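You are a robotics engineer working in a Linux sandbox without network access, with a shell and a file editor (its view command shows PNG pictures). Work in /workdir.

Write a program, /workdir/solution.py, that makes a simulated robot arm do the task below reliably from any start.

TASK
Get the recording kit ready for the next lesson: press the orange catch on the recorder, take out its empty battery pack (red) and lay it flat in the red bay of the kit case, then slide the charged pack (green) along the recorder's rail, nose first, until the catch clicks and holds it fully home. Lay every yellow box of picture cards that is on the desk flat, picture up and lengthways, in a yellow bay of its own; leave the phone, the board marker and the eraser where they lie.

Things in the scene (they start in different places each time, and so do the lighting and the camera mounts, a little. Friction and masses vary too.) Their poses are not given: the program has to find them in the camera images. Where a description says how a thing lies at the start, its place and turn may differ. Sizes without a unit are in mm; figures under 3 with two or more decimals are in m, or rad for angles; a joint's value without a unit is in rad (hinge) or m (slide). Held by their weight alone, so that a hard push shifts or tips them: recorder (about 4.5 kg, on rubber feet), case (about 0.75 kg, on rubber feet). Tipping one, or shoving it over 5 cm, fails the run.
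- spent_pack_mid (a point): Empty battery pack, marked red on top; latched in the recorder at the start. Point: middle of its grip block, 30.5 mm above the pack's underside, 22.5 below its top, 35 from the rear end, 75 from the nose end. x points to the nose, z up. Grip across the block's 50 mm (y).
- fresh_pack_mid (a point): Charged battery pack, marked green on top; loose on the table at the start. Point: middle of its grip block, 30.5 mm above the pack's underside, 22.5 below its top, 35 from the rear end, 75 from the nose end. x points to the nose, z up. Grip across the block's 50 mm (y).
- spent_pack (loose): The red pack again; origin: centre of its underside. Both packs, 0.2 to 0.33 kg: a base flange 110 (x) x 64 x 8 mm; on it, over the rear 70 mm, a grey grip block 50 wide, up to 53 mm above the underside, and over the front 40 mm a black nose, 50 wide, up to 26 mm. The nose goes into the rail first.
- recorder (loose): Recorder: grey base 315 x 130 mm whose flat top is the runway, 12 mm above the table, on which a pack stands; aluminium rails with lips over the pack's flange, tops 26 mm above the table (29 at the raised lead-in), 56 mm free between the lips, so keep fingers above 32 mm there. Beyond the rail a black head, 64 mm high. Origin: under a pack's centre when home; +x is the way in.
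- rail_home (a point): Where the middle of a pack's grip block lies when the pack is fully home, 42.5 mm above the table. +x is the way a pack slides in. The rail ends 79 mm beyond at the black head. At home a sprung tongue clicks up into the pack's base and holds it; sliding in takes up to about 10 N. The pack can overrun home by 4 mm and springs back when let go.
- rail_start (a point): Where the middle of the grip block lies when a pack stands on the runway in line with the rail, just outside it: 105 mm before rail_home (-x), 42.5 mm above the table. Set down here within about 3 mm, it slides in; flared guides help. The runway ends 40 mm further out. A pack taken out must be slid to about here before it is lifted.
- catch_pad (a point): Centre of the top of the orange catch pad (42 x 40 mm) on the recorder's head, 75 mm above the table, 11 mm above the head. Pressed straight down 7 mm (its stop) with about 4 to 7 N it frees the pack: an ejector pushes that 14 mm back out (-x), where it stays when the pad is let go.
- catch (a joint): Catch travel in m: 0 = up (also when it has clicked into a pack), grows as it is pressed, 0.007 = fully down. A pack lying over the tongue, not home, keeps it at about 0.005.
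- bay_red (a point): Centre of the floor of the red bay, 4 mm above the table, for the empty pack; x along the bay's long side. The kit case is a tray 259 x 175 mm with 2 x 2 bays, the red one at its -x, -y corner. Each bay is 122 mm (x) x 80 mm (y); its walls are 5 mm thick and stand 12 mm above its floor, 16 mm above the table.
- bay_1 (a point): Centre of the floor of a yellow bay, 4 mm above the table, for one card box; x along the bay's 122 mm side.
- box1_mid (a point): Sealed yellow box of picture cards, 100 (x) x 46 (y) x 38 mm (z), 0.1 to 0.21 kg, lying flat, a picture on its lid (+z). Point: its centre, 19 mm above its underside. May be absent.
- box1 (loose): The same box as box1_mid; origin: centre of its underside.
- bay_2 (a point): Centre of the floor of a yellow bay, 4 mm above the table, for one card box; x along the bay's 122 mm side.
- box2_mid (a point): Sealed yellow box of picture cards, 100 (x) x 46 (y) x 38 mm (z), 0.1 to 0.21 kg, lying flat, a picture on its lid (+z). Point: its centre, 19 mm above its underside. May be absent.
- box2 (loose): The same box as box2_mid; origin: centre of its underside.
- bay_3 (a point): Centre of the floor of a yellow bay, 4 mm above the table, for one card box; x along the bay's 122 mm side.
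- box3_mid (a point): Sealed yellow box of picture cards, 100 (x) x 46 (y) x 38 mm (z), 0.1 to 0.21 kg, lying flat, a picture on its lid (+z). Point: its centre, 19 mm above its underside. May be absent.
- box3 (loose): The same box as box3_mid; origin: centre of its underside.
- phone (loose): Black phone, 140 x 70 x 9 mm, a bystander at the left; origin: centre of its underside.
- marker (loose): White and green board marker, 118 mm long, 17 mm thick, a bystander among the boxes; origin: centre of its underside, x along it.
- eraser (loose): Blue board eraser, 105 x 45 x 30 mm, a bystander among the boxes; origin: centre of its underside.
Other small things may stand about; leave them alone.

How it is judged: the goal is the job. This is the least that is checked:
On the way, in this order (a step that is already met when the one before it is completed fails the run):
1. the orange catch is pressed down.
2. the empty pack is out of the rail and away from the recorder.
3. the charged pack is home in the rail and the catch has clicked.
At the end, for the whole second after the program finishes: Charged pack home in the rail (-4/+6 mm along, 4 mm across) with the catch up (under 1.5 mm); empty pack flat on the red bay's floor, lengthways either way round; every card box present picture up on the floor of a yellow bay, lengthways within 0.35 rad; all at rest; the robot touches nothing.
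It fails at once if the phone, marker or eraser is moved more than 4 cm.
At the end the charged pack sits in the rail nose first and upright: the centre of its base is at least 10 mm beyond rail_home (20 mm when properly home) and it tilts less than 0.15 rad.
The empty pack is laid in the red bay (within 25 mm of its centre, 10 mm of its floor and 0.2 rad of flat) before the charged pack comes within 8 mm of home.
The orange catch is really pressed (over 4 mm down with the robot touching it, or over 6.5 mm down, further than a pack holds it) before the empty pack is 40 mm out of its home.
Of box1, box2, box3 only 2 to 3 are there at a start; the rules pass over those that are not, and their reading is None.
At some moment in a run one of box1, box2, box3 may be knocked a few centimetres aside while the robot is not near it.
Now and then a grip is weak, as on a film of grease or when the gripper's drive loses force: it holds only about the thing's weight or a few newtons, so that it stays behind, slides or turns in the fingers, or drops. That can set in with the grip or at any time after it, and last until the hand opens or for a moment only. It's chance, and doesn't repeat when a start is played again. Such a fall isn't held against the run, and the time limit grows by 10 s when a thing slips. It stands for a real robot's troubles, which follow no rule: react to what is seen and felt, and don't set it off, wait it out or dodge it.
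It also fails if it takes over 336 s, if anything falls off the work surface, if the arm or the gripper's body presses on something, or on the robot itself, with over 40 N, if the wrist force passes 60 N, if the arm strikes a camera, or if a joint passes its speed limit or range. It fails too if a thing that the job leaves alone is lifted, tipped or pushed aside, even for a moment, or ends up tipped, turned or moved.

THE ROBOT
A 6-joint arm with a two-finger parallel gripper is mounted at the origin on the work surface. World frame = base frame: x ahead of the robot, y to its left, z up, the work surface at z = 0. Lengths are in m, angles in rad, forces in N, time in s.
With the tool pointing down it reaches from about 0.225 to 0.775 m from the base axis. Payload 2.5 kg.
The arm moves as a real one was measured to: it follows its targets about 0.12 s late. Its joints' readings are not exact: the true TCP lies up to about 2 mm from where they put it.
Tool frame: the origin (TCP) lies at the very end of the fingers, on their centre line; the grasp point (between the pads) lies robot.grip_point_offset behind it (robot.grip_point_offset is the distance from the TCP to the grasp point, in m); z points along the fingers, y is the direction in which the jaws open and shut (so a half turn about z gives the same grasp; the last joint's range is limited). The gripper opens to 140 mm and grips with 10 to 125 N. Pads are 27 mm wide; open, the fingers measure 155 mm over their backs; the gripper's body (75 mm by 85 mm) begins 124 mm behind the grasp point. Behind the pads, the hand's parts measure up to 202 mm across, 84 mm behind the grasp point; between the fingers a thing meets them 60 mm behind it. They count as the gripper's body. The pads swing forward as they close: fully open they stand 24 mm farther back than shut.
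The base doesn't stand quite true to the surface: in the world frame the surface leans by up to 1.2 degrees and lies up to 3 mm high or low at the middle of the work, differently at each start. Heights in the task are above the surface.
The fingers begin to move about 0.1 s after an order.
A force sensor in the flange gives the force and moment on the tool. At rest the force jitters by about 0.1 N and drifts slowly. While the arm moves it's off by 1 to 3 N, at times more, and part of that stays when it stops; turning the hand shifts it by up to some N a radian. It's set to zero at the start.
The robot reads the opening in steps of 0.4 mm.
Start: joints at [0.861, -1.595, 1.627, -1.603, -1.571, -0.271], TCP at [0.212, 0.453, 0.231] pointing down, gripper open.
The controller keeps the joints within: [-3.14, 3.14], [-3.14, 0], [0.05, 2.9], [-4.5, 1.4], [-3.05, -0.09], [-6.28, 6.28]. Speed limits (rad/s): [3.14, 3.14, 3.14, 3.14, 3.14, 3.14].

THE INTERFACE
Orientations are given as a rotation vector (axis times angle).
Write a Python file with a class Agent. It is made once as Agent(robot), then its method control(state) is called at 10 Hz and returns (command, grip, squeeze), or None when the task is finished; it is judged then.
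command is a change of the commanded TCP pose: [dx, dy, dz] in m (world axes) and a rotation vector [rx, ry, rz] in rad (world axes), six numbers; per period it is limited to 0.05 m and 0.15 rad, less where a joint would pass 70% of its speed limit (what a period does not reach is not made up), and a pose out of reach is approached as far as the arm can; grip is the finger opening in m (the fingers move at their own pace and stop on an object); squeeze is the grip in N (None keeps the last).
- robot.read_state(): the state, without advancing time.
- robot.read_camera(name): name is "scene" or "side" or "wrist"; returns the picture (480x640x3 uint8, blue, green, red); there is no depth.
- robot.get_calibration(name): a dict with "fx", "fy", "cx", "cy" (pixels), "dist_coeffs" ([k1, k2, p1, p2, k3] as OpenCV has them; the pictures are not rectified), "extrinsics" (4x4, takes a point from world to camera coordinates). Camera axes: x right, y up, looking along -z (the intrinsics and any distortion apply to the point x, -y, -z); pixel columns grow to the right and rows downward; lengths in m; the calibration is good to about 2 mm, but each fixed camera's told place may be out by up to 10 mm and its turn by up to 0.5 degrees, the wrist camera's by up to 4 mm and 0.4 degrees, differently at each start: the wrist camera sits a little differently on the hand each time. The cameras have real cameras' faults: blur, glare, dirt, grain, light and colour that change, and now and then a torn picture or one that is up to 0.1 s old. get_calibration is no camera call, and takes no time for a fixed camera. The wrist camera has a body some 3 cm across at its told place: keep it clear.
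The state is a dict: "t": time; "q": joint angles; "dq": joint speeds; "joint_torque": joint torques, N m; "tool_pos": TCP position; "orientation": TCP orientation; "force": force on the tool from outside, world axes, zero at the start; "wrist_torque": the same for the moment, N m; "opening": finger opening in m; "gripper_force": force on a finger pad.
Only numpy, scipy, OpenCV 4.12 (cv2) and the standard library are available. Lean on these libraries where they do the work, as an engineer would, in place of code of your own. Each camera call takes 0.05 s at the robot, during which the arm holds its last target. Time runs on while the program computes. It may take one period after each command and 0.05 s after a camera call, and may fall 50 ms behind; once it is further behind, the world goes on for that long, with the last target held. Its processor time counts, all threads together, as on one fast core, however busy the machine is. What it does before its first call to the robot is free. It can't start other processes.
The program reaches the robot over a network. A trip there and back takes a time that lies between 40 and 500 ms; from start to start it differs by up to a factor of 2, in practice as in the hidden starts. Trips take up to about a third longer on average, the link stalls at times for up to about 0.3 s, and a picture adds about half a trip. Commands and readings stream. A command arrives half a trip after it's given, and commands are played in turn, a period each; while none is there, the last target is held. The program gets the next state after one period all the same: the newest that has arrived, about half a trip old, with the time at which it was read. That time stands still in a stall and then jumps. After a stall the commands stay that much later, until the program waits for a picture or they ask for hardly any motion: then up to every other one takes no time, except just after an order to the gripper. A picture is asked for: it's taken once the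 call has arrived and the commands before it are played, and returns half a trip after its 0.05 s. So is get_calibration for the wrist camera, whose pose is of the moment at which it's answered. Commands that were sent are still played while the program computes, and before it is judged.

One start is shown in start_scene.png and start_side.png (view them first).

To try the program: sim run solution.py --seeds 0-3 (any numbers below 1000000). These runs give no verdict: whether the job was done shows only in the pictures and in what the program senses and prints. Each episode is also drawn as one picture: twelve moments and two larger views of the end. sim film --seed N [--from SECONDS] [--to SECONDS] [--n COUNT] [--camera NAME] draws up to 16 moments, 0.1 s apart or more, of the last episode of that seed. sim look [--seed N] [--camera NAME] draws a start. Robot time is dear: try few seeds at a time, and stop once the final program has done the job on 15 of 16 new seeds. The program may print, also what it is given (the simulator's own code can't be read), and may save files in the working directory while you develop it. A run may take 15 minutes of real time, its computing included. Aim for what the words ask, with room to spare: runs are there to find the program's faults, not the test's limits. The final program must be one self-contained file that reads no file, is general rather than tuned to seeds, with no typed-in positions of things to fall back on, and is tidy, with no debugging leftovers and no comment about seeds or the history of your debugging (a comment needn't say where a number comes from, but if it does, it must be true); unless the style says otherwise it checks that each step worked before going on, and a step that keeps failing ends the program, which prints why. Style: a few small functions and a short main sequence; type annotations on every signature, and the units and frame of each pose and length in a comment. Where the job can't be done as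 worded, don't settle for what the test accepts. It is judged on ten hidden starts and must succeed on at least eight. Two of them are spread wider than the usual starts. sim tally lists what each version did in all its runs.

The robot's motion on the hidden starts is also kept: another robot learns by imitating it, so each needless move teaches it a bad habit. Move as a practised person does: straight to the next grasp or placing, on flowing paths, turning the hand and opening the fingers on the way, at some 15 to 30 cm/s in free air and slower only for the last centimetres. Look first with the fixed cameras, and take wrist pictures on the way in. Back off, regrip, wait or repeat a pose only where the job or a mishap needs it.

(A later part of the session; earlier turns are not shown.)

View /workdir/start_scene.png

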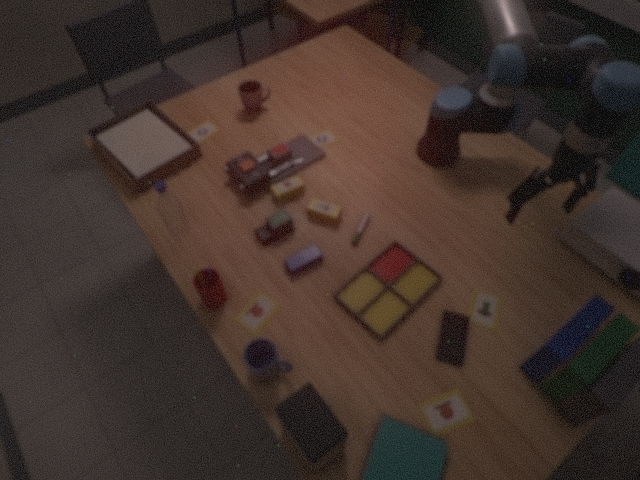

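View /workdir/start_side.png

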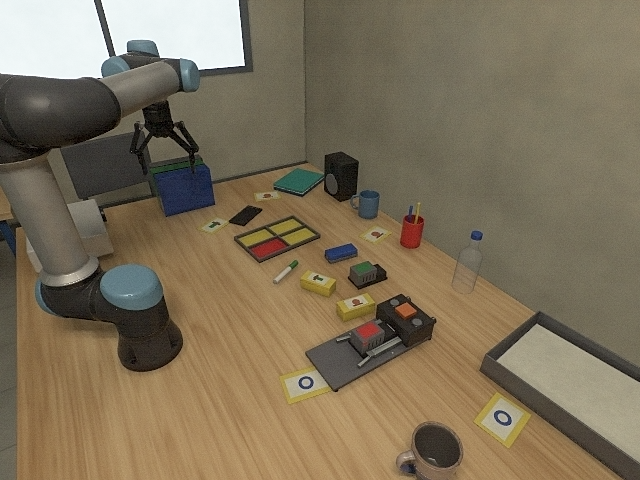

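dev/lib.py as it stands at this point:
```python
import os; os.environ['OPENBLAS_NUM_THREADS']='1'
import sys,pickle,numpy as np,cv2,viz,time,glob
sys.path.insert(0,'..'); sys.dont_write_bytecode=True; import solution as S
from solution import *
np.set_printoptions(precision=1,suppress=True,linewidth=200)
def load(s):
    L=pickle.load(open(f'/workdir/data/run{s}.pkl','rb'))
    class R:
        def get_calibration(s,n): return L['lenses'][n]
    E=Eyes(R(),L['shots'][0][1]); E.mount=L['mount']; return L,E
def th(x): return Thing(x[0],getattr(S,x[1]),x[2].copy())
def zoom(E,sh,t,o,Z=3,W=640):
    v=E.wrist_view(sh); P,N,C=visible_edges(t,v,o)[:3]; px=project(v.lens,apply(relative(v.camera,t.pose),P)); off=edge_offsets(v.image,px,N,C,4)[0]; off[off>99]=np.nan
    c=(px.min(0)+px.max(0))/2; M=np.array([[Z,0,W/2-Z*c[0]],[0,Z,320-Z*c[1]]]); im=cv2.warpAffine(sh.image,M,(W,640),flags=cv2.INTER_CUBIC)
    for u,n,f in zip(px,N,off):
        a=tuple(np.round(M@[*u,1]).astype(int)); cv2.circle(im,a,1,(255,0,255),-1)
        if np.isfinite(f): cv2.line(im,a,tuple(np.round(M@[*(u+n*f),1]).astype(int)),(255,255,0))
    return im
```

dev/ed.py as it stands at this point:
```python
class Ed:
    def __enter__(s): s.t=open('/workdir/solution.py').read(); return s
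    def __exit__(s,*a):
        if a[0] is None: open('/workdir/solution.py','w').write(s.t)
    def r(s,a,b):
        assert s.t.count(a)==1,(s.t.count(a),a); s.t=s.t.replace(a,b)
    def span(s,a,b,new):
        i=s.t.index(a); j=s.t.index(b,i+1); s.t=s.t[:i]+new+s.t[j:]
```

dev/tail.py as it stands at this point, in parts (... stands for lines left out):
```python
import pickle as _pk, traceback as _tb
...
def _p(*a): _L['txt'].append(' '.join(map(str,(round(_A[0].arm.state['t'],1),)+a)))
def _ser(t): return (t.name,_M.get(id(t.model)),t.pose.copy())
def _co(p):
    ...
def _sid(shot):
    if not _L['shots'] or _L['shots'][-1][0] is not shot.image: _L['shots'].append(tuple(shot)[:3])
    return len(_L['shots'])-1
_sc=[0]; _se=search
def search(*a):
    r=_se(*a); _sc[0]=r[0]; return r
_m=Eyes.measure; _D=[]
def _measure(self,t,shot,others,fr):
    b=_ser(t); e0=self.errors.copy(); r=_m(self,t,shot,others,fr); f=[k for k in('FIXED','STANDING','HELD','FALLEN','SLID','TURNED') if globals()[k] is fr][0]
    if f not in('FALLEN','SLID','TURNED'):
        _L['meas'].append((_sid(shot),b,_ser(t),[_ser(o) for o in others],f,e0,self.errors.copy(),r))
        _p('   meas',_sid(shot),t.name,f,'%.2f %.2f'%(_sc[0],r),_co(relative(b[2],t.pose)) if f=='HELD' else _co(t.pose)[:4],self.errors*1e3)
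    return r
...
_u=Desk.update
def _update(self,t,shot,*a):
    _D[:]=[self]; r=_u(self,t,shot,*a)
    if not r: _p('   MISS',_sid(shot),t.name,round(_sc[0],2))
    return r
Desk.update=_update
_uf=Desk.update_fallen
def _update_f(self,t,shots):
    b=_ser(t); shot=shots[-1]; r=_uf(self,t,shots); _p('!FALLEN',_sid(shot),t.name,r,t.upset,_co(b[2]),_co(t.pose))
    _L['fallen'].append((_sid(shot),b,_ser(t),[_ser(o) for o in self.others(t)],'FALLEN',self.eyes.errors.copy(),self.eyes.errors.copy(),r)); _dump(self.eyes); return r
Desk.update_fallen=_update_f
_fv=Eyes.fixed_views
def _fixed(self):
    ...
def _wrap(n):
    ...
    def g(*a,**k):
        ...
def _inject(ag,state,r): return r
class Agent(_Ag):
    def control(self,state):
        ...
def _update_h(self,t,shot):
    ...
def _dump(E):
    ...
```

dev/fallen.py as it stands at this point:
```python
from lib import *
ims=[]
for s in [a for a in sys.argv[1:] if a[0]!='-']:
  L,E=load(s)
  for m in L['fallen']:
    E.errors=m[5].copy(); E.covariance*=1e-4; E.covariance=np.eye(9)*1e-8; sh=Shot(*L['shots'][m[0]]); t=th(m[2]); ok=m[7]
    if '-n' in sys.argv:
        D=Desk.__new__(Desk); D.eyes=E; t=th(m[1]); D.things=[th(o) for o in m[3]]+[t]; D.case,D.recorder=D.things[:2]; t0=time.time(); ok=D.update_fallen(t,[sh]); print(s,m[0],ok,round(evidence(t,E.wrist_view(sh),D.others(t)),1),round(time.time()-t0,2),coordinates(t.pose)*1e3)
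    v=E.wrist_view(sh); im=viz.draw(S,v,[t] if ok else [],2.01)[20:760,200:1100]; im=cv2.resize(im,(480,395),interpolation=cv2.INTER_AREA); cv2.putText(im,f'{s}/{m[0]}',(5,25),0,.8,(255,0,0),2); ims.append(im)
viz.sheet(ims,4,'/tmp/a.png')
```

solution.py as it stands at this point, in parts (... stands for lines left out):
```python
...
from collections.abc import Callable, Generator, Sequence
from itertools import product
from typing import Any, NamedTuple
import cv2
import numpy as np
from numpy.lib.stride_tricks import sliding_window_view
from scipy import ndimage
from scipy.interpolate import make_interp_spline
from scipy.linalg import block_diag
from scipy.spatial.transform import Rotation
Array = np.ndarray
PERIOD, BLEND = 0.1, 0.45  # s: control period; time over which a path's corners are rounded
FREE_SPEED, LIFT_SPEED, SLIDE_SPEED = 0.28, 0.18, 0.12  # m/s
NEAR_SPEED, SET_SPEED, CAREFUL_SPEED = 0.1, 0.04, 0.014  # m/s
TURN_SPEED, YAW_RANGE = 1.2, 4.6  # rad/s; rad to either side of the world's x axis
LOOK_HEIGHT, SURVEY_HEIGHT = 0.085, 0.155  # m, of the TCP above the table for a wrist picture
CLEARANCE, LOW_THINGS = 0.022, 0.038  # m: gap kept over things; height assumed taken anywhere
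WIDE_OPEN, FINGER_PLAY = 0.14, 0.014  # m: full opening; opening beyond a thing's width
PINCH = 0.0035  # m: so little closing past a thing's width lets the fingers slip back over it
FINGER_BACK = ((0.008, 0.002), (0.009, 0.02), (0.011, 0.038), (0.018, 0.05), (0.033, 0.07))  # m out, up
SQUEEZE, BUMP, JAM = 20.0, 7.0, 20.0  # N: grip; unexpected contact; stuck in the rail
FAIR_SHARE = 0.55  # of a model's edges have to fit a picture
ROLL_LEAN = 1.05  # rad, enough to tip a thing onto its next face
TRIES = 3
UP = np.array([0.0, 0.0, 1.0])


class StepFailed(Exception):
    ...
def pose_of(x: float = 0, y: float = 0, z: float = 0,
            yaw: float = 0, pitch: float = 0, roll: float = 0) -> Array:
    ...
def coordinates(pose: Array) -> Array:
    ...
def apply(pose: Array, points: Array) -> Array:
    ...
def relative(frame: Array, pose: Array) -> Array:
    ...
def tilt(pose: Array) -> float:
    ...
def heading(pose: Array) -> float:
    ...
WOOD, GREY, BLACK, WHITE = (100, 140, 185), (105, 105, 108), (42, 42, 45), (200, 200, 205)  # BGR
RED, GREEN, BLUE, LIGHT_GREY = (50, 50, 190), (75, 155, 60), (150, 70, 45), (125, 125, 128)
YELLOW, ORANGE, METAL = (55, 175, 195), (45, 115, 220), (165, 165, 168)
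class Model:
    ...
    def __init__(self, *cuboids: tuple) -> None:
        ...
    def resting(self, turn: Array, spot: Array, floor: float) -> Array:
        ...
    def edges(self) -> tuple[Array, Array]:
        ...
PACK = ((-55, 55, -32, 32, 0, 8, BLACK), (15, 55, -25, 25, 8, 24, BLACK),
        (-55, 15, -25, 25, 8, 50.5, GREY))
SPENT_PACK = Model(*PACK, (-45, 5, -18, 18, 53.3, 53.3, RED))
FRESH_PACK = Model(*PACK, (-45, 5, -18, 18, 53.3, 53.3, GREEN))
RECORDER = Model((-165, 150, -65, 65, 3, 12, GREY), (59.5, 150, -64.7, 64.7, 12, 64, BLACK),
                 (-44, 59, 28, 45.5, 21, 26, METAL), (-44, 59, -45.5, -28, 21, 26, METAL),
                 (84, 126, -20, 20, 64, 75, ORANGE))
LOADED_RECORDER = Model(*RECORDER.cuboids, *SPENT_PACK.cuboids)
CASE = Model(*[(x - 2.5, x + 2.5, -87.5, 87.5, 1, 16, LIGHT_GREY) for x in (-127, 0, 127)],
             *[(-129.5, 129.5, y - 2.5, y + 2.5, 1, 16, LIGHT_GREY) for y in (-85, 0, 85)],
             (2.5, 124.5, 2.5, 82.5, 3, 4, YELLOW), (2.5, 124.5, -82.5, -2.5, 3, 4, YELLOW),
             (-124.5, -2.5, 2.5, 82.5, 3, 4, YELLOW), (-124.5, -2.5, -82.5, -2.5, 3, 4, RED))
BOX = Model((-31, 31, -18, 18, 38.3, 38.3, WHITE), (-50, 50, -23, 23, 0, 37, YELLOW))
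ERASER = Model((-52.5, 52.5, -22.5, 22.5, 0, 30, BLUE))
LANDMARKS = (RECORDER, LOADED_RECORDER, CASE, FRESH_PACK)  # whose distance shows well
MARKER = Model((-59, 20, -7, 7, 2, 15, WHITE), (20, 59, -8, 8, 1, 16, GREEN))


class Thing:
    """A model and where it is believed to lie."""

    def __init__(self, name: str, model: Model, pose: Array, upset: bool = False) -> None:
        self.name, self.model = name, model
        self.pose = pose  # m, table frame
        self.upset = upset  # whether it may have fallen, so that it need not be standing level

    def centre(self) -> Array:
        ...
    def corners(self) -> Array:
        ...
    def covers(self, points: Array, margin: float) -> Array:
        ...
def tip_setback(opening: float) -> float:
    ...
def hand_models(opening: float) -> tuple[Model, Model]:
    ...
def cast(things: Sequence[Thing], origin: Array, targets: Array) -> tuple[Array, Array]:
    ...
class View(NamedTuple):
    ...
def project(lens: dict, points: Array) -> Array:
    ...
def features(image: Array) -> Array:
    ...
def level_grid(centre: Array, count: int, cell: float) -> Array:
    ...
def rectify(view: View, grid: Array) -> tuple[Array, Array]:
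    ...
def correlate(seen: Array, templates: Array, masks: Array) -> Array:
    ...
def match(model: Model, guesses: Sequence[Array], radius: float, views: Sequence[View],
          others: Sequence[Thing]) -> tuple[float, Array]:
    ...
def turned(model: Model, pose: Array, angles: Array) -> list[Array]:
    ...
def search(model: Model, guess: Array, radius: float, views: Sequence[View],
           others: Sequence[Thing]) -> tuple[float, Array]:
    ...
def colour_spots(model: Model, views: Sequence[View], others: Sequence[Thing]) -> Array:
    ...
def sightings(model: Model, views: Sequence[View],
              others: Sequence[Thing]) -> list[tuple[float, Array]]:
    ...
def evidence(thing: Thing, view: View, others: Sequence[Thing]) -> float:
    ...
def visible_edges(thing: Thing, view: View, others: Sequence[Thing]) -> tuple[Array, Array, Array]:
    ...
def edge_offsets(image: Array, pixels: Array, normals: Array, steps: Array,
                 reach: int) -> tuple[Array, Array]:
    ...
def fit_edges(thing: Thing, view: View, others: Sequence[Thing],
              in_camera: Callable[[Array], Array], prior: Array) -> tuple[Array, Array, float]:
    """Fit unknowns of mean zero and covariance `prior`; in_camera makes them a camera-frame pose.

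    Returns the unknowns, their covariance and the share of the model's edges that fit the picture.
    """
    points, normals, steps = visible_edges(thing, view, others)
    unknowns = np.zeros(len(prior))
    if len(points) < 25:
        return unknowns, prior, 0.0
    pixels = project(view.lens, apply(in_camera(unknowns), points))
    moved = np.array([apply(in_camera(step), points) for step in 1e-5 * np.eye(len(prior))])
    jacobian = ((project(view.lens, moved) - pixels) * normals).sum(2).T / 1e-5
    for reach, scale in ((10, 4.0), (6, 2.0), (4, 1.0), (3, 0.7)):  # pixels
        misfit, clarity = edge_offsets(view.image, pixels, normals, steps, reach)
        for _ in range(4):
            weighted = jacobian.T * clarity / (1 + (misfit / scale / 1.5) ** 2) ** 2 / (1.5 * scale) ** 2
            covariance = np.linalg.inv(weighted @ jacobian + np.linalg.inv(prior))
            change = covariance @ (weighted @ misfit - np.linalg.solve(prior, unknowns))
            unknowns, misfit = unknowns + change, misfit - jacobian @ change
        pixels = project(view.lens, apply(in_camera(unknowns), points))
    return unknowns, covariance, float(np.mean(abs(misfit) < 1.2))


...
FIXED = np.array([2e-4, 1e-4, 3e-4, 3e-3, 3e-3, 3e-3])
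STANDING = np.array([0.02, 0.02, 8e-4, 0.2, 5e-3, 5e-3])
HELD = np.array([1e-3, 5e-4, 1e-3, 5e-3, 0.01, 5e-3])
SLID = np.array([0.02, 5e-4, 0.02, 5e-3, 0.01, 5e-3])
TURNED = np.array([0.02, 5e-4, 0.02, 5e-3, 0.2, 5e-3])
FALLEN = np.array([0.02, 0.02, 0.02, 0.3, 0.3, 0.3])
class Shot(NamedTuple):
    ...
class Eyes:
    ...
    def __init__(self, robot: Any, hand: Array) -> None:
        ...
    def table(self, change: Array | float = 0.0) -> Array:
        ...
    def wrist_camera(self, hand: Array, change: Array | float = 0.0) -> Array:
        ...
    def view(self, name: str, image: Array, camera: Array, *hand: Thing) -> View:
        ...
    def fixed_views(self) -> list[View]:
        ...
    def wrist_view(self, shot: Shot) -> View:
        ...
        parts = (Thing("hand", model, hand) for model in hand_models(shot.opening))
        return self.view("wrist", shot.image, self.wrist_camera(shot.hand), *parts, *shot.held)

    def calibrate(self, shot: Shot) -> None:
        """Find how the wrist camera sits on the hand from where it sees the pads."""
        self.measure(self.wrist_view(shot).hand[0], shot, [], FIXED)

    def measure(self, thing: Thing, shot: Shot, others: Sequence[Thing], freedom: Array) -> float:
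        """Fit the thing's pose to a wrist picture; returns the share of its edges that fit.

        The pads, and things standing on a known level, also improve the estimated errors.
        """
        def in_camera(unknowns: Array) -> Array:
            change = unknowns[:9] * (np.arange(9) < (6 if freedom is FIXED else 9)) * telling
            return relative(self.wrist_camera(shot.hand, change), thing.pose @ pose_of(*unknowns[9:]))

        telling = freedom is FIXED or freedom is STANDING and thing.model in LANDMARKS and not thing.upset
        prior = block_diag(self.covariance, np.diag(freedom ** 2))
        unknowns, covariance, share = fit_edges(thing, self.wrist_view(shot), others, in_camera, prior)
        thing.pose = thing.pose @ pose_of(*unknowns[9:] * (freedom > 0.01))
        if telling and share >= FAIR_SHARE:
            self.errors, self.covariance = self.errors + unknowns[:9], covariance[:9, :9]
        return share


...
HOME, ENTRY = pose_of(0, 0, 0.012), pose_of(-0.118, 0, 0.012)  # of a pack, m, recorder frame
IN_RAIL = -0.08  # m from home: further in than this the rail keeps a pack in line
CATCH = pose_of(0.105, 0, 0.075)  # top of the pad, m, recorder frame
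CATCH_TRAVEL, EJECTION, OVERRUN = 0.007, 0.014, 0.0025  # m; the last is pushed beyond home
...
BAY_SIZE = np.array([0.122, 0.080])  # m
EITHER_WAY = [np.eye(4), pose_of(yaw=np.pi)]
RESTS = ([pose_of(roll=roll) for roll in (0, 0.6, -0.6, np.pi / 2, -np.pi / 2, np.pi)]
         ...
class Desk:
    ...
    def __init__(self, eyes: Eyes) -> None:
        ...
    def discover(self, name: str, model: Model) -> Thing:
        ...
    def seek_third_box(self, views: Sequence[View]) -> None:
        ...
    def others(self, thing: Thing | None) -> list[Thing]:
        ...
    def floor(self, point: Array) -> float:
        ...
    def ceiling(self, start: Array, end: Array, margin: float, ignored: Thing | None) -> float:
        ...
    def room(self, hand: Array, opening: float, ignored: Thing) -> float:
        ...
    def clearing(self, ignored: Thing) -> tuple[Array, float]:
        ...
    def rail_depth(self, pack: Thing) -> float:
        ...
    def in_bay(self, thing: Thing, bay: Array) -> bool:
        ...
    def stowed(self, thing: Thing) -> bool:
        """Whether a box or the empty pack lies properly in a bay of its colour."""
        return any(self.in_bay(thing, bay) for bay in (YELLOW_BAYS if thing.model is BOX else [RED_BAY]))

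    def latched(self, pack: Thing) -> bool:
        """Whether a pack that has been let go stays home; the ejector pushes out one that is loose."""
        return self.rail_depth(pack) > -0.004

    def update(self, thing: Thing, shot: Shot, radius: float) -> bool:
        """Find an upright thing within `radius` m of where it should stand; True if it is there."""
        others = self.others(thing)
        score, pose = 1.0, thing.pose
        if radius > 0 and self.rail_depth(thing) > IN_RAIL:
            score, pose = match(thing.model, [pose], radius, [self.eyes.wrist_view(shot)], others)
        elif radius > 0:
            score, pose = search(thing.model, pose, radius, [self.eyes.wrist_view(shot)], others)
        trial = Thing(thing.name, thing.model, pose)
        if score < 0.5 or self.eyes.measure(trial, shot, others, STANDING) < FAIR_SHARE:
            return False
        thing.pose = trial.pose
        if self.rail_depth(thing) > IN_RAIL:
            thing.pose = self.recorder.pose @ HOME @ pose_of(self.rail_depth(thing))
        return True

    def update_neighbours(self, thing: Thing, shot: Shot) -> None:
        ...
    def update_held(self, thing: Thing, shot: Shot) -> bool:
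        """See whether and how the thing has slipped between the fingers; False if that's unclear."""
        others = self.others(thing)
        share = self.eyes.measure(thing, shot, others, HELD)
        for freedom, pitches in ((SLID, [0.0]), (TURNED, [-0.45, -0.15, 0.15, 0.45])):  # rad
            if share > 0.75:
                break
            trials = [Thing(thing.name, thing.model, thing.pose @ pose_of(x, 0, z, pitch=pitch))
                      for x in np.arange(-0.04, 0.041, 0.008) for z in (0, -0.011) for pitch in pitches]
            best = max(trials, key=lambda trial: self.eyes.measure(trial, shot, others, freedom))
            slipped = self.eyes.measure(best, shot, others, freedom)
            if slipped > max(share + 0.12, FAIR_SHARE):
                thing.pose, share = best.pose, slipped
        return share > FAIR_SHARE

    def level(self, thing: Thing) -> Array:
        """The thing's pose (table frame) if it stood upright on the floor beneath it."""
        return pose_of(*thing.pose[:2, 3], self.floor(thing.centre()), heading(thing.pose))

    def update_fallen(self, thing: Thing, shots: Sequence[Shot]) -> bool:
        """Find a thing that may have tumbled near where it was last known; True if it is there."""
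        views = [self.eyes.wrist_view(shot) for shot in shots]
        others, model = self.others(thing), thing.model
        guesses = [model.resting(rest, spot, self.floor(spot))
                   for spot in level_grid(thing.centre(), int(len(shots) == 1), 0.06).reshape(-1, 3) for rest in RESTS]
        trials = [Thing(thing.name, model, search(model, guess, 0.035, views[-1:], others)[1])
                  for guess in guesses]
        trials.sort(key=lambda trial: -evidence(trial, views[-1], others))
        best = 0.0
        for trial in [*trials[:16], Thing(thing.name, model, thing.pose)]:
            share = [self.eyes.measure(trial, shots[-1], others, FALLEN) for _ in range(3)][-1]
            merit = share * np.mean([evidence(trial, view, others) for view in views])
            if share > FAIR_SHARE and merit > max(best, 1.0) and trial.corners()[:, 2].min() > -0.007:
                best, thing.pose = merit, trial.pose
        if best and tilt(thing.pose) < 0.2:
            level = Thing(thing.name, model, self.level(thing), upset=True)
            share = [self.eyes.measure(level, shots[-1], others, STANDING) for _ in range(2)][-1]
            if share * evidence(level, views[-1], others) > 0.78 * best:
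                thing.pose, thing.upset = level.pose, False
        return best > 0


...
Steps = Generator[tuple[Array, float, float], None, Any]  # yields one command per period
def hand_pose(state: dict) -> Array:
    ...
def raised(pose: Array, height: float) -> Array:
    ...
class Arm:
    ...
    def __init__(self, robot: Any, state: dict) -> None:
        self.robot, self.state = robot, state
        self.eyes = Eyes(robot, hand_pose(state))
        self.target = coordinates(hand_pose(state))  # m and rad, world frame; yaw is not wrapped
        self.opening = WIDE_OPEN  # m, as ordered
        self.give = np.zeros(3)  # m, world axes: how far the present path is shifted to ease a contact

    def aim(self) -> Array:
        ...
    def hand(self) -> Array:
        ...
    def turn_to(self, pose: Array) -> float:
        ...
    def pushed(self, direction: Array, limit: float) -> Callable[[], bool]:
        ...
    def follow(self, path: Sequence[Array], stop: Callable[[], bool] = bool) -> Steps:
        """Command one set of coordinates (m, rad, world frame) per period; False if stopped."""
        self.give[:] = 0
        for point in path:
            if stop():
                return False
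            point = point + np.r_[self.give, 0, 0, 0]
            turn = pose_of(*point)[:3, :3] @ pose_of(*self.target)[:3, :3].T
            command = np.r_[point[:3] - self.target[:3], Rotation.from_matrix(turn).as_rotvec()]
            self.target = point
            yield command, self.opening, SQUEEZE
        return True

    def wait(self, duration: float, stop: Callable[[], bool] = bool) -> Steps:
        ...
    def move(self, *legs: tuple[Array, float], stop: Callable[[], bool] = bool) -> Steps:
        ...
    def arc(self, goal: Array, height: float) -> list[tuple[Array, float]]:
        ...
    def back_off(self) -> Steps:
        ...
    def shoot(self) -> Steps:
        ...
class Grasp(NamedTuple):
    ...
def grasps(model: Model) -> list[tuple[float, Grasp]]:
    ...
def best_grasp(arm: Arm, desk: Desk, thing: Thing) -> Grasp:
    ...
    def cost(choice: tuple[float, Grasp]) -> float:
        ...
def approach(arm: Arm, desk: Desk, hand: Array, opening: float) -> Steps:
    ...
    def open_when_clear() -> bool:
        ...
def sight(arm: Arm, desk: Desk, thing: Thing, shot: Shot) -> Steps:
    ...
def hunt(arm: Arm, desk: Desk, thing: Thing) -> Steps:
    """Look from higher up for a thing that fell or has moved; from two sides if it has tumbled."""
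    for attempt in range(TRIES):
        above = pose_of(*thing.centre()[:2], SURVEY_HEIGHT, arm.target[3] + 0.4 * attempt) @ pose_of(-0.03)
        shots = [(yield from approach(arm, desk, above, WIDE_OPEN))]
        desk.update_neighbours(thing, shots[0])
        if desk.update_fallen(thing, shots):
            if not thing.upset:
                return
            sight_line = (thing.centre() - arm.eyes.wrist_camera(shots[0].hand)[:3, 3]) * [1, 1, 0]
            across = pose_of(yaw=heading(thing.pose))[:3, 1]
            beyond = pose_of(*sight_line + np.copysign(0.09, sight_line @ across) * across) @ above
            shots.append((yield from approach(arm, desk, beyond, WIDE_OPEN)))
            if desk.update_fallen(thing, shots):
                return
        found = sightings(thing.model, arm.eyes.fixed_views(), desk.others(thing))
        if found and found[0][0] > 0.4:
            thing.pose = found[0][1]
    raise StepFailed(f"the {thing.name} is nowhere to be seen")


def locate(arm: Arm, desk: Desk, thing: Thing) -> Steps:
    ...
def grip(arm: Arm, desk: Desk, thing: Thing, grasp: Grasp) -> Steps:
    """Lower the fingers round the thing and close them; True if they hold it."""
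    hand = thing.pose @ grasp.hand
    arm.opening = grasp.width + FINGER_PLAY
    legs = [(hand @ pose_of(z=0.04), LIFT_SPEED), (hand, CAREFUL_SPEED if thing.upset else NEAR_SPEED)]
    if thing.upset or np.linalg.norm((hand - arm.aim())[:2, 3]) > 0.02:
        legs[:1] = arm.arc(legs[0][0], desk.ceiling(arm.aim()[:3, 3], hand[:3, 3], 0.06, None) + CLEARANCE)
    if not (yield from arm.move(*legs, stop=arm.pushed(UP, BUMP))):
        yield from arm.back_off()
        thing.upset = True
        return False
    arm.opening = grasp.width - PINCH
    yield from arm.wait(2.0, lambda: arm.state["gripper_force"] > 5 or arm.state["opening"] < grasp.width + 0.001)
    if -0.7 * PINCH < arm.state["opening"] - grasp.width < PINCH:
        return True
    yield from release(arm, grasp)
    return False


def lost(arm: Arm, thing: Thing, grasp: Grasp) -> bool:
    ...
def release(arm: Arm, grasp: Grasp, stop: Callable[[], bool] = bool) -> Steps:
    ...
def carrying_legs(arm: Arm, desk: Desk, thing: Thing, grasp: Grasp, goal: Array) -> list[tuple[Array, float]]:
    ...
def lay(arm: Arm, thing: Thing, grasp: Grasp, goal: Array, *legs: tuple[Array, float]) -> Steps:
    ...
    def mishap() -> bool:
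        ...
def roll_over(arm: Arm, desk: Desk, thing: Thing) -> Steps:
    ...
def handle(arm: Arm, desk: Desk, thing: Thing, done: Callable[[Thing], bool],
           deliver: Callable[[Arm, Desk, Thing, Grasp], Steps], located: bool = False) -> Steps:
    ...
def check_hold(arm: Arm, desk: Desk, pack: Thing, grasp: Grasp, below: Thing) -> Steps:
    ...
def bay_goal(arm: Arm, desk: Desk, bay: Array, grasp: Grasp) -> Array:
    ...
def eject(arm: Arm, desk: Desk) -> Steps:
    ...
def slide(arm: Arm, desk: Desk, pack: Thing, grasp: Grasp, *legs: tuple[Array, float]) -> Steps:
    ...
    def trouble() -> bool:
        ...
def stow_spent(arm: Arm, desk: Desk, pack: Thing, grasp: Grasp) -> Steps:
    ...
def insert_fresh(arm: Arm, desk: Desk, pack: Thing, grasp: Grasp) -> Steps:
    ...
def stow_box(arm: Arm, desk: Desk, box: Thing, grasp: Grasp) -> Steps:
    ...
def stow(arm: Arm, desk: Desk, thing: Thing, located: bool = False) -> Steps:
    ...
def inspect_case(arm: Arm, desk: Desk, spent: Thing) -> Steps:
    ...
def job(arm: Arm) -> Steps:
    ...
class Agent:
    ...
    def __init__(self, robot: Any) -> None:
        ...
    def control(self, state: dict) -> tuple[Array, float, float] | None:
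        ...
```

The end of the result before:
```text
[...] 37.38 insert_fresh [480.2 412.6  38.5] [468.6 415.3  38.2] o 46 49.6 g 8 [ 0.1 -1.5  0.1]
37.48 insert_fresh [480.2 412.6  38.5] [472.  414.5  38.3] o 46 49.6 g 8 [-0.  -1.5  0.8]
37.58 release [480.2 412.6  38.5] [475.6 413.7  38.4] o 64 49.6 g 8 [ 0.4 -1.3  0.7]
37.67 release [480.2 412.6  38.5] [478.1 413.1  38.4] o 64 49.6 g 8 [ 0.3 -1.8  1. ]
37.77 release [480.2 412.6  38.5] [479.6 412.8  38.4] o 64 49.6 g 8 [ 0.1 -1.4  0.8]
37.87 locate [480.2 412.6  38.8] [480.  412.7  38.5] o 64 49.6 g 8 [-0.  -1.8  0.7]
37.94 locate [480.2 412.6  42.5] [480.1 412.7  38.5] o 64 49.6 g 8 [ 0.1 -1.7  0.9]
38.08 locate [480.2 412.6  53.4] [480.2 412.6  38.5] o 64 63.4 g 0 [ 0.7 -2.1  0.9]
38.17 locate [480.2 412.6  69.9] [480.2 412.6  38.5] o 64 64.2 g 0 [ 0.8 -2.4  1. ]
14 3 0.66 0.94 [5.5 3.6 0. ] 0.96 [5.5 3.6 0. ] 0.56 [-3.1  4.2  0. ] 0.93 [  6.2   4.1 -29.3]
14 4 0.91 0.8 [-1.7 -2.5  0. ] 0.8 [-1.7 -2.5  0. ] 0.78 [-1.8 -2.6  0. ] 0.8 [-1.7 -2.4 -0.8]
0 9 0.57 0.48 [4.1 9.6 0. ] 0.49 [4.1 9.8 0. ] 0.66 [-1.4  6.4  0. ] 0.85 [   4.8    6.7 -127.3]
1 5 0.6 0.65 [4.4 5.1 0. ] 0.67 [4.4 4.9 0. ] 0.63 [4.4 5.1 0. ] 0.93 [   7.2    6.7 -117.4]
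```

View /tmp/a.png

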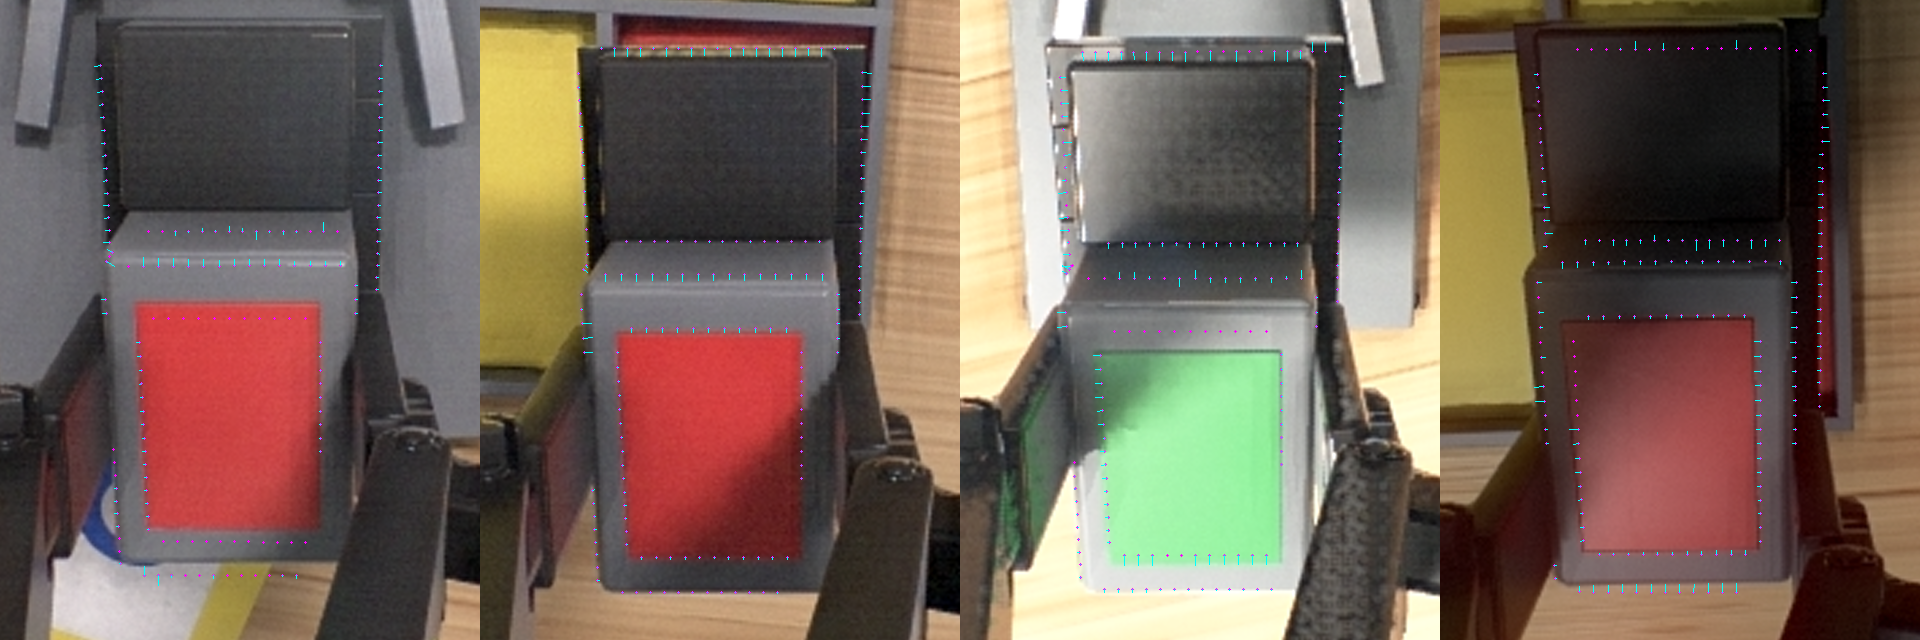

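```bash
cd /workdir/dev; cat > t7.py <<'E'
from lib import *
for s in sys.argv[2:]:
  L,E=load(s)
  for m in L['meas']:
    if m[4]!='STANDING' or m[7]<.55 or m[1][0]!=sys.argv[1]: continue
    sh=Shot(*L['shots'][m[0]]); o=[th(o) for o in m[3]]; out=[]
    for x,y in ((0,0),(-.007,0),(-.004,0),(.004,0),(.007,0),(0,.005),(0,-.005)):
        E.errors=m[6].copy(); E.covariance=np.diag([1e-4]*6+[.002,.004,.004])**2; t=th(m[2]); t.pose=t.pose@pose_of(x,y); r=E.measure(t,sh,o,STANDING); out.append((r,relative(m[2][2],t.pose)[:2,3]*1e3))
    if max(abs(d).max() for r,d in out)>1.5: print(s,m[0],'%.2f'%m[7],' '.join('%.2f%s'%x for x in out))
E
python3 t7.py 'kit case' 0 1 4 5 6 7 8 9 10 11 12 13 14 15; echo;  python3 t7.py 'recorder' 0 1 4 5 6 7 9 10 11 12 13 14 15
```

```text
1 5 0.72 0.71[0. 0.] 0.76[-1.1  0. ] 0.73[-0.8  0.1] 0.71[0. 0.] 0.68[ 5.6 -0. ] 0.69[ 0.  -0.1] 0.71[0. 0.]
5 4 0.72 0.71[-0.  0.] 0.71[0. 0.] 0.73[-0.  0.] 0.70[-0.  0.] 0.71[ 3.9 -0. ] 0.70[-0. -0.] 0.71[-0.  0.]
5 10 0.71 0.71[-0.  0.] 0.63[ 3.5 -0.1] 0.71[ 0. -0.] 0.70[-0.  0.] 0.59[ 3.4 -0. ] 0.70[-0.  0.] 0.71[-0.  0.]
6 4 0.84 0.84[ 0. -0.] 0.72[-7.3 -0. ] 0.84[ 0. -0.] 0.83[ 0.  -0.1] 0.83[ 0. -0.] 0.80[ 0.  -0.1] 0.84[ 0. -0.]
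8 4 0.77 0.70[-0.4  2.7] 0.72[-0.4  2.7] 0.70[-0.4  2.8] 0.70[-0.4  2.7] 0.73[-0.7  2.6] 0.67[-0.4  2.7] 0.76[ 0.  -0.1]
9 4 0.67 0.66[1.9 0. ] 0.67[-0.  0.] 0.67[-0.  0.] 0.67[1.9 0. ] 0.64[ 1.9 -0. ] 0.66[1.9 0. ] 0.67[1.9 0. ]
9 10 0.59 0.59[0.  0.1] 0.56[ 2.5 -0.1] 0.55[ 2.5 -0.1] 0.63[-0.1  0.1] 0.63[-0.1  0.1] 0.58[0.  0.1] 0.59[0.  0.1]
11 5 0.78 0.79[-0. -0.] 0.73[-8.8  0. ] 0.79[ 0. -0.] 0.79[-0. -0.] 0.79[-0. -0.] 0.77[-0. -0.] 0.77[-0.1  0. ]
12 5 0.79 0.79[0. 0.] 0.71[-5.5  0. ] 0.79[0. 0.] 0.81[1.4 0. ] 0.80[ 1.3 -0. ] 0.80[ 0. -0.] 0.78[0. 0.]
14 10 0.62 0.76[4.4 0. ] 0.60[-0.3  0. ] 0.77[4.5 0. ] 0.61[1.  0.2] 0.60[1.  0.2] 0.55[0.8 1.8] 0.76[4.4 0. ]
14 14 0.77 0.76[-0. -0.] 0.68[-5.4  0.2] 0.72[0.3 0. ] 0.75[-0.2 -0. ] 0.76[-0.2 -0. ] 0.68[-0.   0.1] 0.75[-0.  -0.1]
15 15 0.75 0.74[ 0. -0.] 0.59[-3.2 -0.1] 0.74[ 0. -0.] 0.73[ 0. -0.] 0.73[-0. -0.] 0.76[-0.  -0.1] 0.71[-0.  -0.2]

0 1 0.72 0.70[-0.  0.] 0.55[-5.6  0. ] 0.70[-0.  0.] 0.70[-0.  0.] 0.69[-0.  0.] 0.68[-0. -0.] 0.71[-0.  0.]
0 3 0.72 0.73[ 0. -0.] 0.69[-5.1 -0. ] 0.74[ 0. -0.] 0.75[ 0. -0.] 0.67[7. 0.] 0.77[0. 0.] 0.74[ 0. -0.]
1 1 0.81 0.81[-0. -0.] 0.67[-6.1 -0.1] 0.81[-0. -0.] 0.81[-0. -0.] 0.80[-0. -0.] 0.79[-0. -0.] 0.80[-0.  0.]
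1 3 0.97 0.97[ 0.  -0.1] 0.91[-6.6 -0.1] 0.97[ 0.  -0.1] 0.97[ 0. -0.] 0.95[ 8.8 -0.1] 0.97[ 0.  -0.1] 0.99[0.1 0.2]
4 1 0.74 0.74[-0.  0.] 0.61[-5.1 -0. ] 0.74[-0.  0.] 0.74[-0.  0.] 0.74[-0.  0.] 0.73[-0.   0.1] 0.74[-0.  0.]
4 3 0.89 0.89[ 0. -0.] 0.83[-9.2 -0. ] 0.90[-0.  0.] 0.90[ 0. -0.] 0.86[ 5.7 -0. ] 0.88[ 0.  -0.1] 0.90[-0. -0.]
5 3 0.94 0.94[-0. -0.] 0.87[-7. -0.] 0.94[-0.1 -0. ] 0.94[ 0. -0.] 0.91[ 9.1 -0. ] 0.93[-0.  -0.1] 0.94[-0. -0.]
6 1 0.77 0.75[-0.1  0.2] 0.61[-8.7  0.2] 0.75[-0.   0.2] 0.76[-0.1  0.2] 0.76[-0.1  0.2] 0.74[-0.1  0. ] 0.73[-0.1  0.2]
6 2 0.89 0.90[-0.1  0. ] 0.72[-2.8 -0. ] 0.90[-0.1 -0. ] 0.89[0.2 0. ] 0.81[4.4 0. ] 0.90[-0.1  0.2] 0.89[-0.1  0.1]
6 3 0.98 0.98[ 0. -0.] 0.92[-6.4 -0. ] 0.98[ 0. -0.] 0.98[0. 0.] 0.96[12. -0.] 0.98[ 0.  -0.1] 0.98[ 0. -0.]
7 1 0.78 0.77[-0.  0.] 0.69[-4.9 -0. ] 0.77[-0.  0.] 0.77[-0.  0.] 0.77[-0.  0.] 0.77[-0.  0.] 0.74[0.  0.1]
7 3 0.95 0.96[ 0.  -0.1] 0.91[-5.6 -0.1] 0.97[ 0.  -0.1] 0.97[ 0.  -0.1] 0.91[ 7.  -0.1] 0.96[ 0.  -0.1] 0.97[ 0. -0.]
9 1 0.74 0.74[-0. -0.] 0.61[-5.5 -0. ] 0.74[-0. -0.] 0.74[-0. -0.] 0.74[-0. -0.] 0.75[-0.  -0.1] 0.75[-0. -0.]
9 3 0.81 0.83[ 0.  -0.1] 0.83[-7.4 -0.1] 0.84[ 0.  -0.1] 0.85[ 0. -0.] 0.87[ 7.4 -0.1] 0.89[ 0.  -0.1] 0.86[ 0.  -0.1]
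10 1 0.74 0.77[-0.1  0.1] 0.60[-8.4  0.1] 0.77[-0.1  0.1] 0.76[-0.1  0. ] 0.75[-0.1  0. ] 0.77[-0.1  0.1] 0.75[-0.1  0.3]
10 2 0.90 0.88[0.2 0. ] 0.71[-3.1 -0. ] 0.90[-0.  0.] 0.90[0. 0.] 0.89[0. 0.] 0.88[0.2 0.2] 0.91[0.2 0.1]
10 3 0.83 0.83[-0.  0.] 0.82[0. 0.] 0.82[0. 0.] 0.74[2. 0.] 0.78[9.8 0. ] 0.83[0. 0.] 0.83[0.  0.1]
10 4 0.98 0.99[ 0. -0.] 0.93[-6.8 -0. ] 0.99[ 0. -0.] 0.99[-0.  0.] 0.96[ 4.5 -0. ] 0.99[0. 0.] 0.99[0.  0.1]
11 3 0.99 0.99[ 0. -0.] 0.94[-5.7  0. ] 0.99[ 0. -0.] 0.99[-0. -0.] 0.96[ 6.6 -0. ] 0.99[ 0.1 -0.1] 0.99[ 0. -0.]
12 1 0.71 0.69[-0. -0.] 0.54[-6.3  0.1] 0.69[0. 0.] 0.69[-0. -0.] 0.69[-0.  -0.1] 0.72[-0.  -0.2] 0.69[0.  0.2]
12 3 0.79 0.80[ 0. -0.] 0.77[-6.8 -0. ] 0.81[ 0.1 -0. ] 0.79[ 0. -0.] 0.80[ 6.2 -0.1] 0.82[ 0.  -0.1] 0.81[ 0. -0.]
13 1 0.77 0.77[-0. -0.] 0.66[-5.5 -0. ] 0.77[-0. -0.] 0.77[-0. -0.] 0.77[-0. -0.] 0.77[-0. -0.] 0.76[-0.1  0.1]
13 3 0.92 0.93[ 0.  -0.1] 0.90[-8.4 -0.1] 0.92[-0.  -0.1] 0.95[ 0.  -0.1] 0.90[ 8.2 -0.1] 0.94[-0.  -0.2] 0.94[ 0.  -0.1]
13 8 0.93 0.95[-0. -0.] 0.93[ 2.3 -0.1] 0.95[-0.1 -0. ] 0.96[-0. -0.] 0.96[-0. -0.] 0.95[-0.  -0.1] 0.95[-0. -0.]
14 1 0.78 0.77[0.  0.3] 0.63[-6.5  0.3] 0.77[0.  0.3] 0.76[0.  0.3] 0.76[0.  0.3] 0.77[ 0. -0.] 0.75[0.  0.3]
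14 2 0.89 0.88[ 0. -0.] 0.75[-3.1 -0. ] 0.90[-0. -0.] 0.91[-0.1 -0. ] 0.90[-0.1 -0. ] 0.90[0.  0.3] 0.88[0.  0.1]
14 3 0.97 0.98[ 0.  -0.1] 0.93[-6.8 -0.1] 0.97[ 0.  -0.1] 0.98[-0.  -0.1] 0.91[7. 0.] 0.97[ 0.  -0.3] 0.98[ 0.  -0.1]
14 8 0.93 0.93[ 0. -0.] 0.74[-3.3 -0. ] 0.93[ 0. -0.] 0.94[ 0.2 -0. ] 0.93[ 0.2 -0. ] 0.92[0.  0.5] 0.94[0.  0.1]
15 1 0.61 0.72[5.5 0.1] 0.60[-0.2  0.1] 0.60[-0.2  0.1] 0.72[5.4 0.1] 0.72[5.4 0.1] 0.71[5.5 0.2] 0.72[5.5 0.1]
15 2 0.81 0.80[ 1.6 -0. ] 0.81[-0.  0.] 0.81[ 1.6 -0. ] 0.83[ 1.6 -0. ] 0.83[ 1.6 -0. ] 0.79[1.7 0.2] 0.79[1.7 0.1]
15 3 0.85 0.88[-0.  0.] 0.82[-7.2 -0. ] 0.88[-0. -0.] 0.87[ 0. -0.] 0.87[0. 0.] 0.88[-0.  0.] 0.87[-0.   0.1]
15 4 0.80 0.85[-0.  0.] 0.80[-9.3  0. ] 0.85[-0.  0.] 0.85[-0.  0.] 0.84[-0.  0.] 0.85[-0.  0.] 0.83[0.  0.1]
```

```bash
cd /workdir/dev; python3 - <<'E'
from ed import Ed
with Ed() as e:
    e.r("    return unknowns, covariance, float(np.mean(abs(misfit) < 1.2))",'''    rarity = 1 / (10 + ((normals @ normals.T) ** 2).sum(1))  # every direction counts alike
    return unknowns, covariance, float(np.average(abs(misfit) < 1.2, weights=rarity))''')
    e.span("        trial = Thing(thing.name, thing.model, pose)\n        if score < 0.5","        thing.pose = trial.pose\n        if self.rail",'''        if score < 0.5:
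            return False
        trial = self.best_fit(thing, [pose @ pose_of(*nudge) for nudge in NUDGES], shot, STANDING)
        if self.eyes.measure(trial, shot, others, STANDING, learn=thing.model in LANDMARKS) < FAIR_SHARE:
            return False
''')
    e.r("    def update(self",'''    def best_fit(self, thing: Thing, guesses: Sequence[Array], shot: Shot, freedom: Array) -> Thing:
        """A copy of the thing, fitted to the picture from whichever pose (table frame) does best."""
        return max((Thing(thing.name, thing.model, guess) for guess in guesses),
                   key=lambda trial: self.eyes.measure(trial, shot, self.others(thing), freedom))

    def update(self''')
    e.span("            trials = [Thing(thing.name, thing.model, thing.pose @ pose_of(x, 0, z","            slipped =",'''            guesses = [thing.pose @ pose_of(x, 0, z, pitch=pitch)
                       for x in np.arange(-0.04, 0.041, 0.008) for z in (0, -0.011) for pitch in pitches]
            best = self.best_fit(thing, guesses, shot, freedom)
''')
    e.r("RESTS = (","NUDGES = [(0, 0), (0.005, 0.002), (-0.005, -0.002), (0.009, -0.003), (-0.009, 0.003)]  # m, own frame\nRESTS = (")
    e.span("    def measure(self","        prior = block_diag",'''    def measure(self, thing: Thing, shot: Shot, others: Sequence[Thing], freedom: Array,
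                learn: bool = False) -> float:
        """Fit the thing's pose to a wrist picture; returns the share of its edges that fit.

        With `learn`, a good fit also improves the estimates of the mount and the table.
        """
        def in_camera(unknowns: Array) -> Array:
            change = unknowns[:9] * (np.arange(9) < (6 if freedom is FIXED else 9 if freedom is STANDING else 0))
            return relative(self.wrist_camera(shot.hand, change), thing.pose @ pose_of(*unknowns[9:]))

''')
    e.r("if telling and share","if learn and share"); e.r("shot, [], FIXED)","shot, [], FIXED, learn=True)")
    e.r("self.level(thing), upset=True)","self.level(thing))"); e.r(", upset: bool = False","");  e.r("self.upset = upset  #","self.upset = False  #")
    # fallen search
    e.r("shots: Sequence[Shot]) -> bool:\n        \"\"\"Find a thing that may have tumbled near where it was last known; True if it is there.","shots: Sequence[Shot], radius: float) -> bool:\n        \"\"\"Find a thing that may have tumbled, about `radius` m round where it was; True if found.")
    e.r("int(len(shots) == 1), 0.06)","int(radius / 0.06), 0.06)")
    e.r('''        views = [self.eyes.wrist_view(shot) for shot in shots]
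''','''        def support(trial: Thing) -> float:
            nearness = 1 / (1 + (np.hypot(*(trial.centre() - last)[:2]) / 0.12) ** 2)
            return nearness * np.mean([evidence(trial, view, others) for view in views])

        views, last = [self.eyes.wrist_view(shot) for shot in shots], thing.centre()
''')
    e.r("trials.sort(key=lambda trial: -evidence(trial, views[-1], others))","trials.sort(key=support, reverse=True)")
    e.r("share * np.mean([evidence(trial, view, others) for view in views])","share * support(trial)"); e.r("share * evidence(level, views[-1], others)","share * support(level)")
    e.span("        if desk.update_fallen(thing, shots):\n            if not","        found = sightings(thing.model",'''        if desk.update_fallen(thing, shots, 0.15 if attempt else 0.09):
            if not thing.upset:
                return
            along = min((pose_of(*thing.centre()[:2], SURVEY_HEIGHT, heading(thing.pose)) @ flip
                         for flip in EITHER_WAY), key=lambda pose: abs(arm.turn_to(pose)))
            seen_from = relative(along, arm.eyes.wrist_camera(shots[0].hand))[1, 3]
            beyond = along @ pose_of(-0.07, 0.015 - np.copysign(0.1, seen_from))
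            shots.append((yield from approach(arm, desk, beyond, WIDE_OPEN)))
            if desk.update_fallen(thing, shots, 0.03):
                return
''')
    e.r("yield command, self.opening, SQUEEZE","yield command, self.opening, self.squeeze")
    e.r("self.opening = WIDE_OPEN  # m, as ordered","self.opening, self.squeeze = WIDE_OPEN, FIRM  # m and N, as ordered")
    e.r("SQUEEZE, BUMP, JAM = 20.0, 7.0, 20.0  # N: grip; unexpected contact; stuck in the rail","LIGHT, FIRM = 14.0, 20.0  # N of squeeze: to carry a thing; to push a pack home\nBUMP, JAM = 7.0, 20.0  # N at the wrist: unexpected contact; stuck in the rail")
    e.r("    arm.opening = grasp.width - PINCH\n","    arm.opening, arm.squeeze = grasp.width - PINCH, FIRM if thing is desk.fresh else LIGHT\n")
E
sed -i 's/def _measure(self,t,shot,others,fr):/def _measure(self,t,shot,others,fr,**k):/; s/r=_m(self,t,shot,others,fr);/r=_m(self,t,shot,others,fr,**k);/; s/if f not in(.*/if k or f=="HELD":/; s/_update_f(self,t,shots)/_update_f(self,t,shots,rad)/; s/_uf(self,t,shots)/_uf(self,t,shots,rad)/' tail.py; sed -i 's/update_fallen(t,\[sh\])/update_fallen(t,[sh],.09) or D.update_fallen(t,[sh],.15)/' fallen.py
cat > t8.py <<'E'
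from lib import *
rng=np.random.default_rng(0); rows={}
for s in sys.argv[1:]:
  L,E=load(s)
  for m in L['meas']:
    if m[4]!='STANDING' or m[7]<.55 or m[1][0]=='eraser': continue
    sh=Shot(*L['shots'][m[0]]); out=[]
    for k in range(4):
        E.errors=m[6].copy(); E.covariance=np.diag([1e-4]*6+[.002,.004,.004])**2; t=th(m[2]); D=Desk.__new__(Desk); D.eyes=E; D.things=[th(o) for o in m[3]]+[t]
        p=t.pose@pose_of(*rng.uniform(-.005,.005,2),0,rng.uniform(-.03,.03)); t=D.best_fit(t,[p@pose_of(*n) for n in NUDGES],sh,STANDING)
        r=E.measure(t,sh,D.things[:-1],STANDING); out.append((r,relative(m[2][2],t.pose)[:2,3]*1e3)); 
    rows.setdefault(t.name,[]).append((round(min(r for r,d in out),2),s,m[0]))
    if max(abs(d).max() for r,d in out)>1.5: print(s,m[0],t.name,' '.join('%.2f%s'%x for x in out))
for k,v in rows.items(): print(k,len(v),sorted(v)[:6],sorted(v)[len(v)//2][0])
E
python3 t8.py 0 1 4 5 6 7 9 10 11 12 13 14 15 & python3 fallen.py 15 1 8 11 -n; wait
```

```text
15 12 True 7.3 1.96 [ 484.2 -217.4    4.   -23.8    0.     0. ]
15 15 True 5.8 1.5 [ 608.5 -223.4    4.   -31.6    0.     0. ]
1 4 True 10.6 1.75 [ 388.3 -131.9    0.  -152.9    0.     0. ]
1 7 True 10.0 1.56 [ 426.2 -195.8   18.1  -96.  -125.9   22. ]
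1 8 True 8.4 1.65 [ 426.4 -194.5   16.9 -117.3 -142.4   52.8]
1 12 True 5.3 1.6 [ 509.6  194.2   21.2 2860.8   47.9 1562.9]
1 13 True 5.6 1.51 [  508.3   194.5    22.2  -285.7    -8.5 -1604.8]
1 14 True 4.3 1.69 [333.1 143.6   0.  552.9   0.    0. ]
1 16 True 3.9 1.73 [514.6 323.7  46.  -46.2 798.5 149. ]
1 17 True 5.1 1.73 [ 513.7  318.5   31.8 3084.8 -767.5    6. ]
1 18 True 5.6 1.7 [ 514.5  318.    31.3 3085.3 -744.2    6.9]
1 19 True 4.6 1.74 [515.4 317.4  32.  -52.9 755.4  -3.7]
1 21 False 2.8 5.29 [379.1 359.7  82.   78.9 -32.9  -1. ]
1 22 False 3.0 5.3 [379.1 359.7  82.   78.9 -32.9  -1. ]
1 23 True 2.8 1.71 [  446.2   320.9    57.6  2881.8 -1274.4 -2605.5]
1 24 True 2.6 1.73 [ 415.4  315.7   39.5 1547.7 -116.9 3132.2]
8 11 True 4.6 1.59 [ 469.    82.1    0.  -764.4    0.     0. ]
11 4 True 9.4 1.7 [ 383.4   27.1    0.  -165.1    0.     0. ]
11 7 True 14.0 1.7 [ 534.7   40.1   30.1 -653.5   -8.6    4.3]
11 9 True 14.7 1.75 [ 533.4   39.8   29.4 -618.2  -11.6   12. ]
11 13 True 6.7 1.65 [ 525.3 -252.7    4.  3041.4    0.     0. ]
1 3 recorder 0.99[15.9 -0.1] 0.98[ 0.  -0.1] 0.99[15.9 -0.1] 0.98[ 0.  -0.1]
6 8 card box 0.67[-0.2  1.5] 0.65[-0.1 -3.3] 0.67[-0.  -3.4] 0.70[-0.2 -3.5]
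9 4 kit case 0.65[1.9 0. ] 0.65[1.9 0. ] 0.65[1.9 0. ] 0.66[1.9 0. ]
13 3 recorder 0.94[-0.  -0.1] 0.98[15.8 -0.1] 0.94[-0.  -0.1] 0.94[ 0.  -0.1]
13 10 card box 0.88[0.6 1.6] 0.88[0.6 1.6] 0.88[0.6 1.6] 0.87[0.6 1.6]
15 1 recorder 0.68[5.4 0.1] 0.68[5.4 0.1] 0.68[5.4 0.1] 0.68[5.4 0.1]
15 2 recorder 0.81[ 1.7 -0. ] 0.81[ 1.7 -0. ] 0.81[ 1.7 -0. ] 0.81[ 1.7 -0. ]
recorder 70 [(0.68, '0', 1), (0.68, '12', 1), (0.68, '15', 1), (0.71, '4', 1), (0.71, '6', 1), (0.71, '9', 1)] 0.85
empty pack 27 [(0.62, '1', 4), (0.62, '1', 4), (0.64, '5', 10), (0.73, '6', 2), (0.74, '10', 2), (0.74, '14', 14)] 0.87
card box 85 [(0.53, '0', 11), (0.55, '1', 16), (0.55, '13', 10), (0.59, '11', 12), (0.59, '6', 10), (0.65, '15', 6)] 0.85
kit case 33 [(0.56, '14', 10), (0.58, '10', 11), (0.61, '9', 10), (0.65, '14', 13), (0.65, '9', 4), (0.66, '13', 5)] 0.71
charged pack 38 [(0.63, '1', 7), (0.63, '1', 7), (0.69, '1', 8), (0.69, '1', 8), (0.7, '12', 7), (0.71, '9', 7)] 0.87
```

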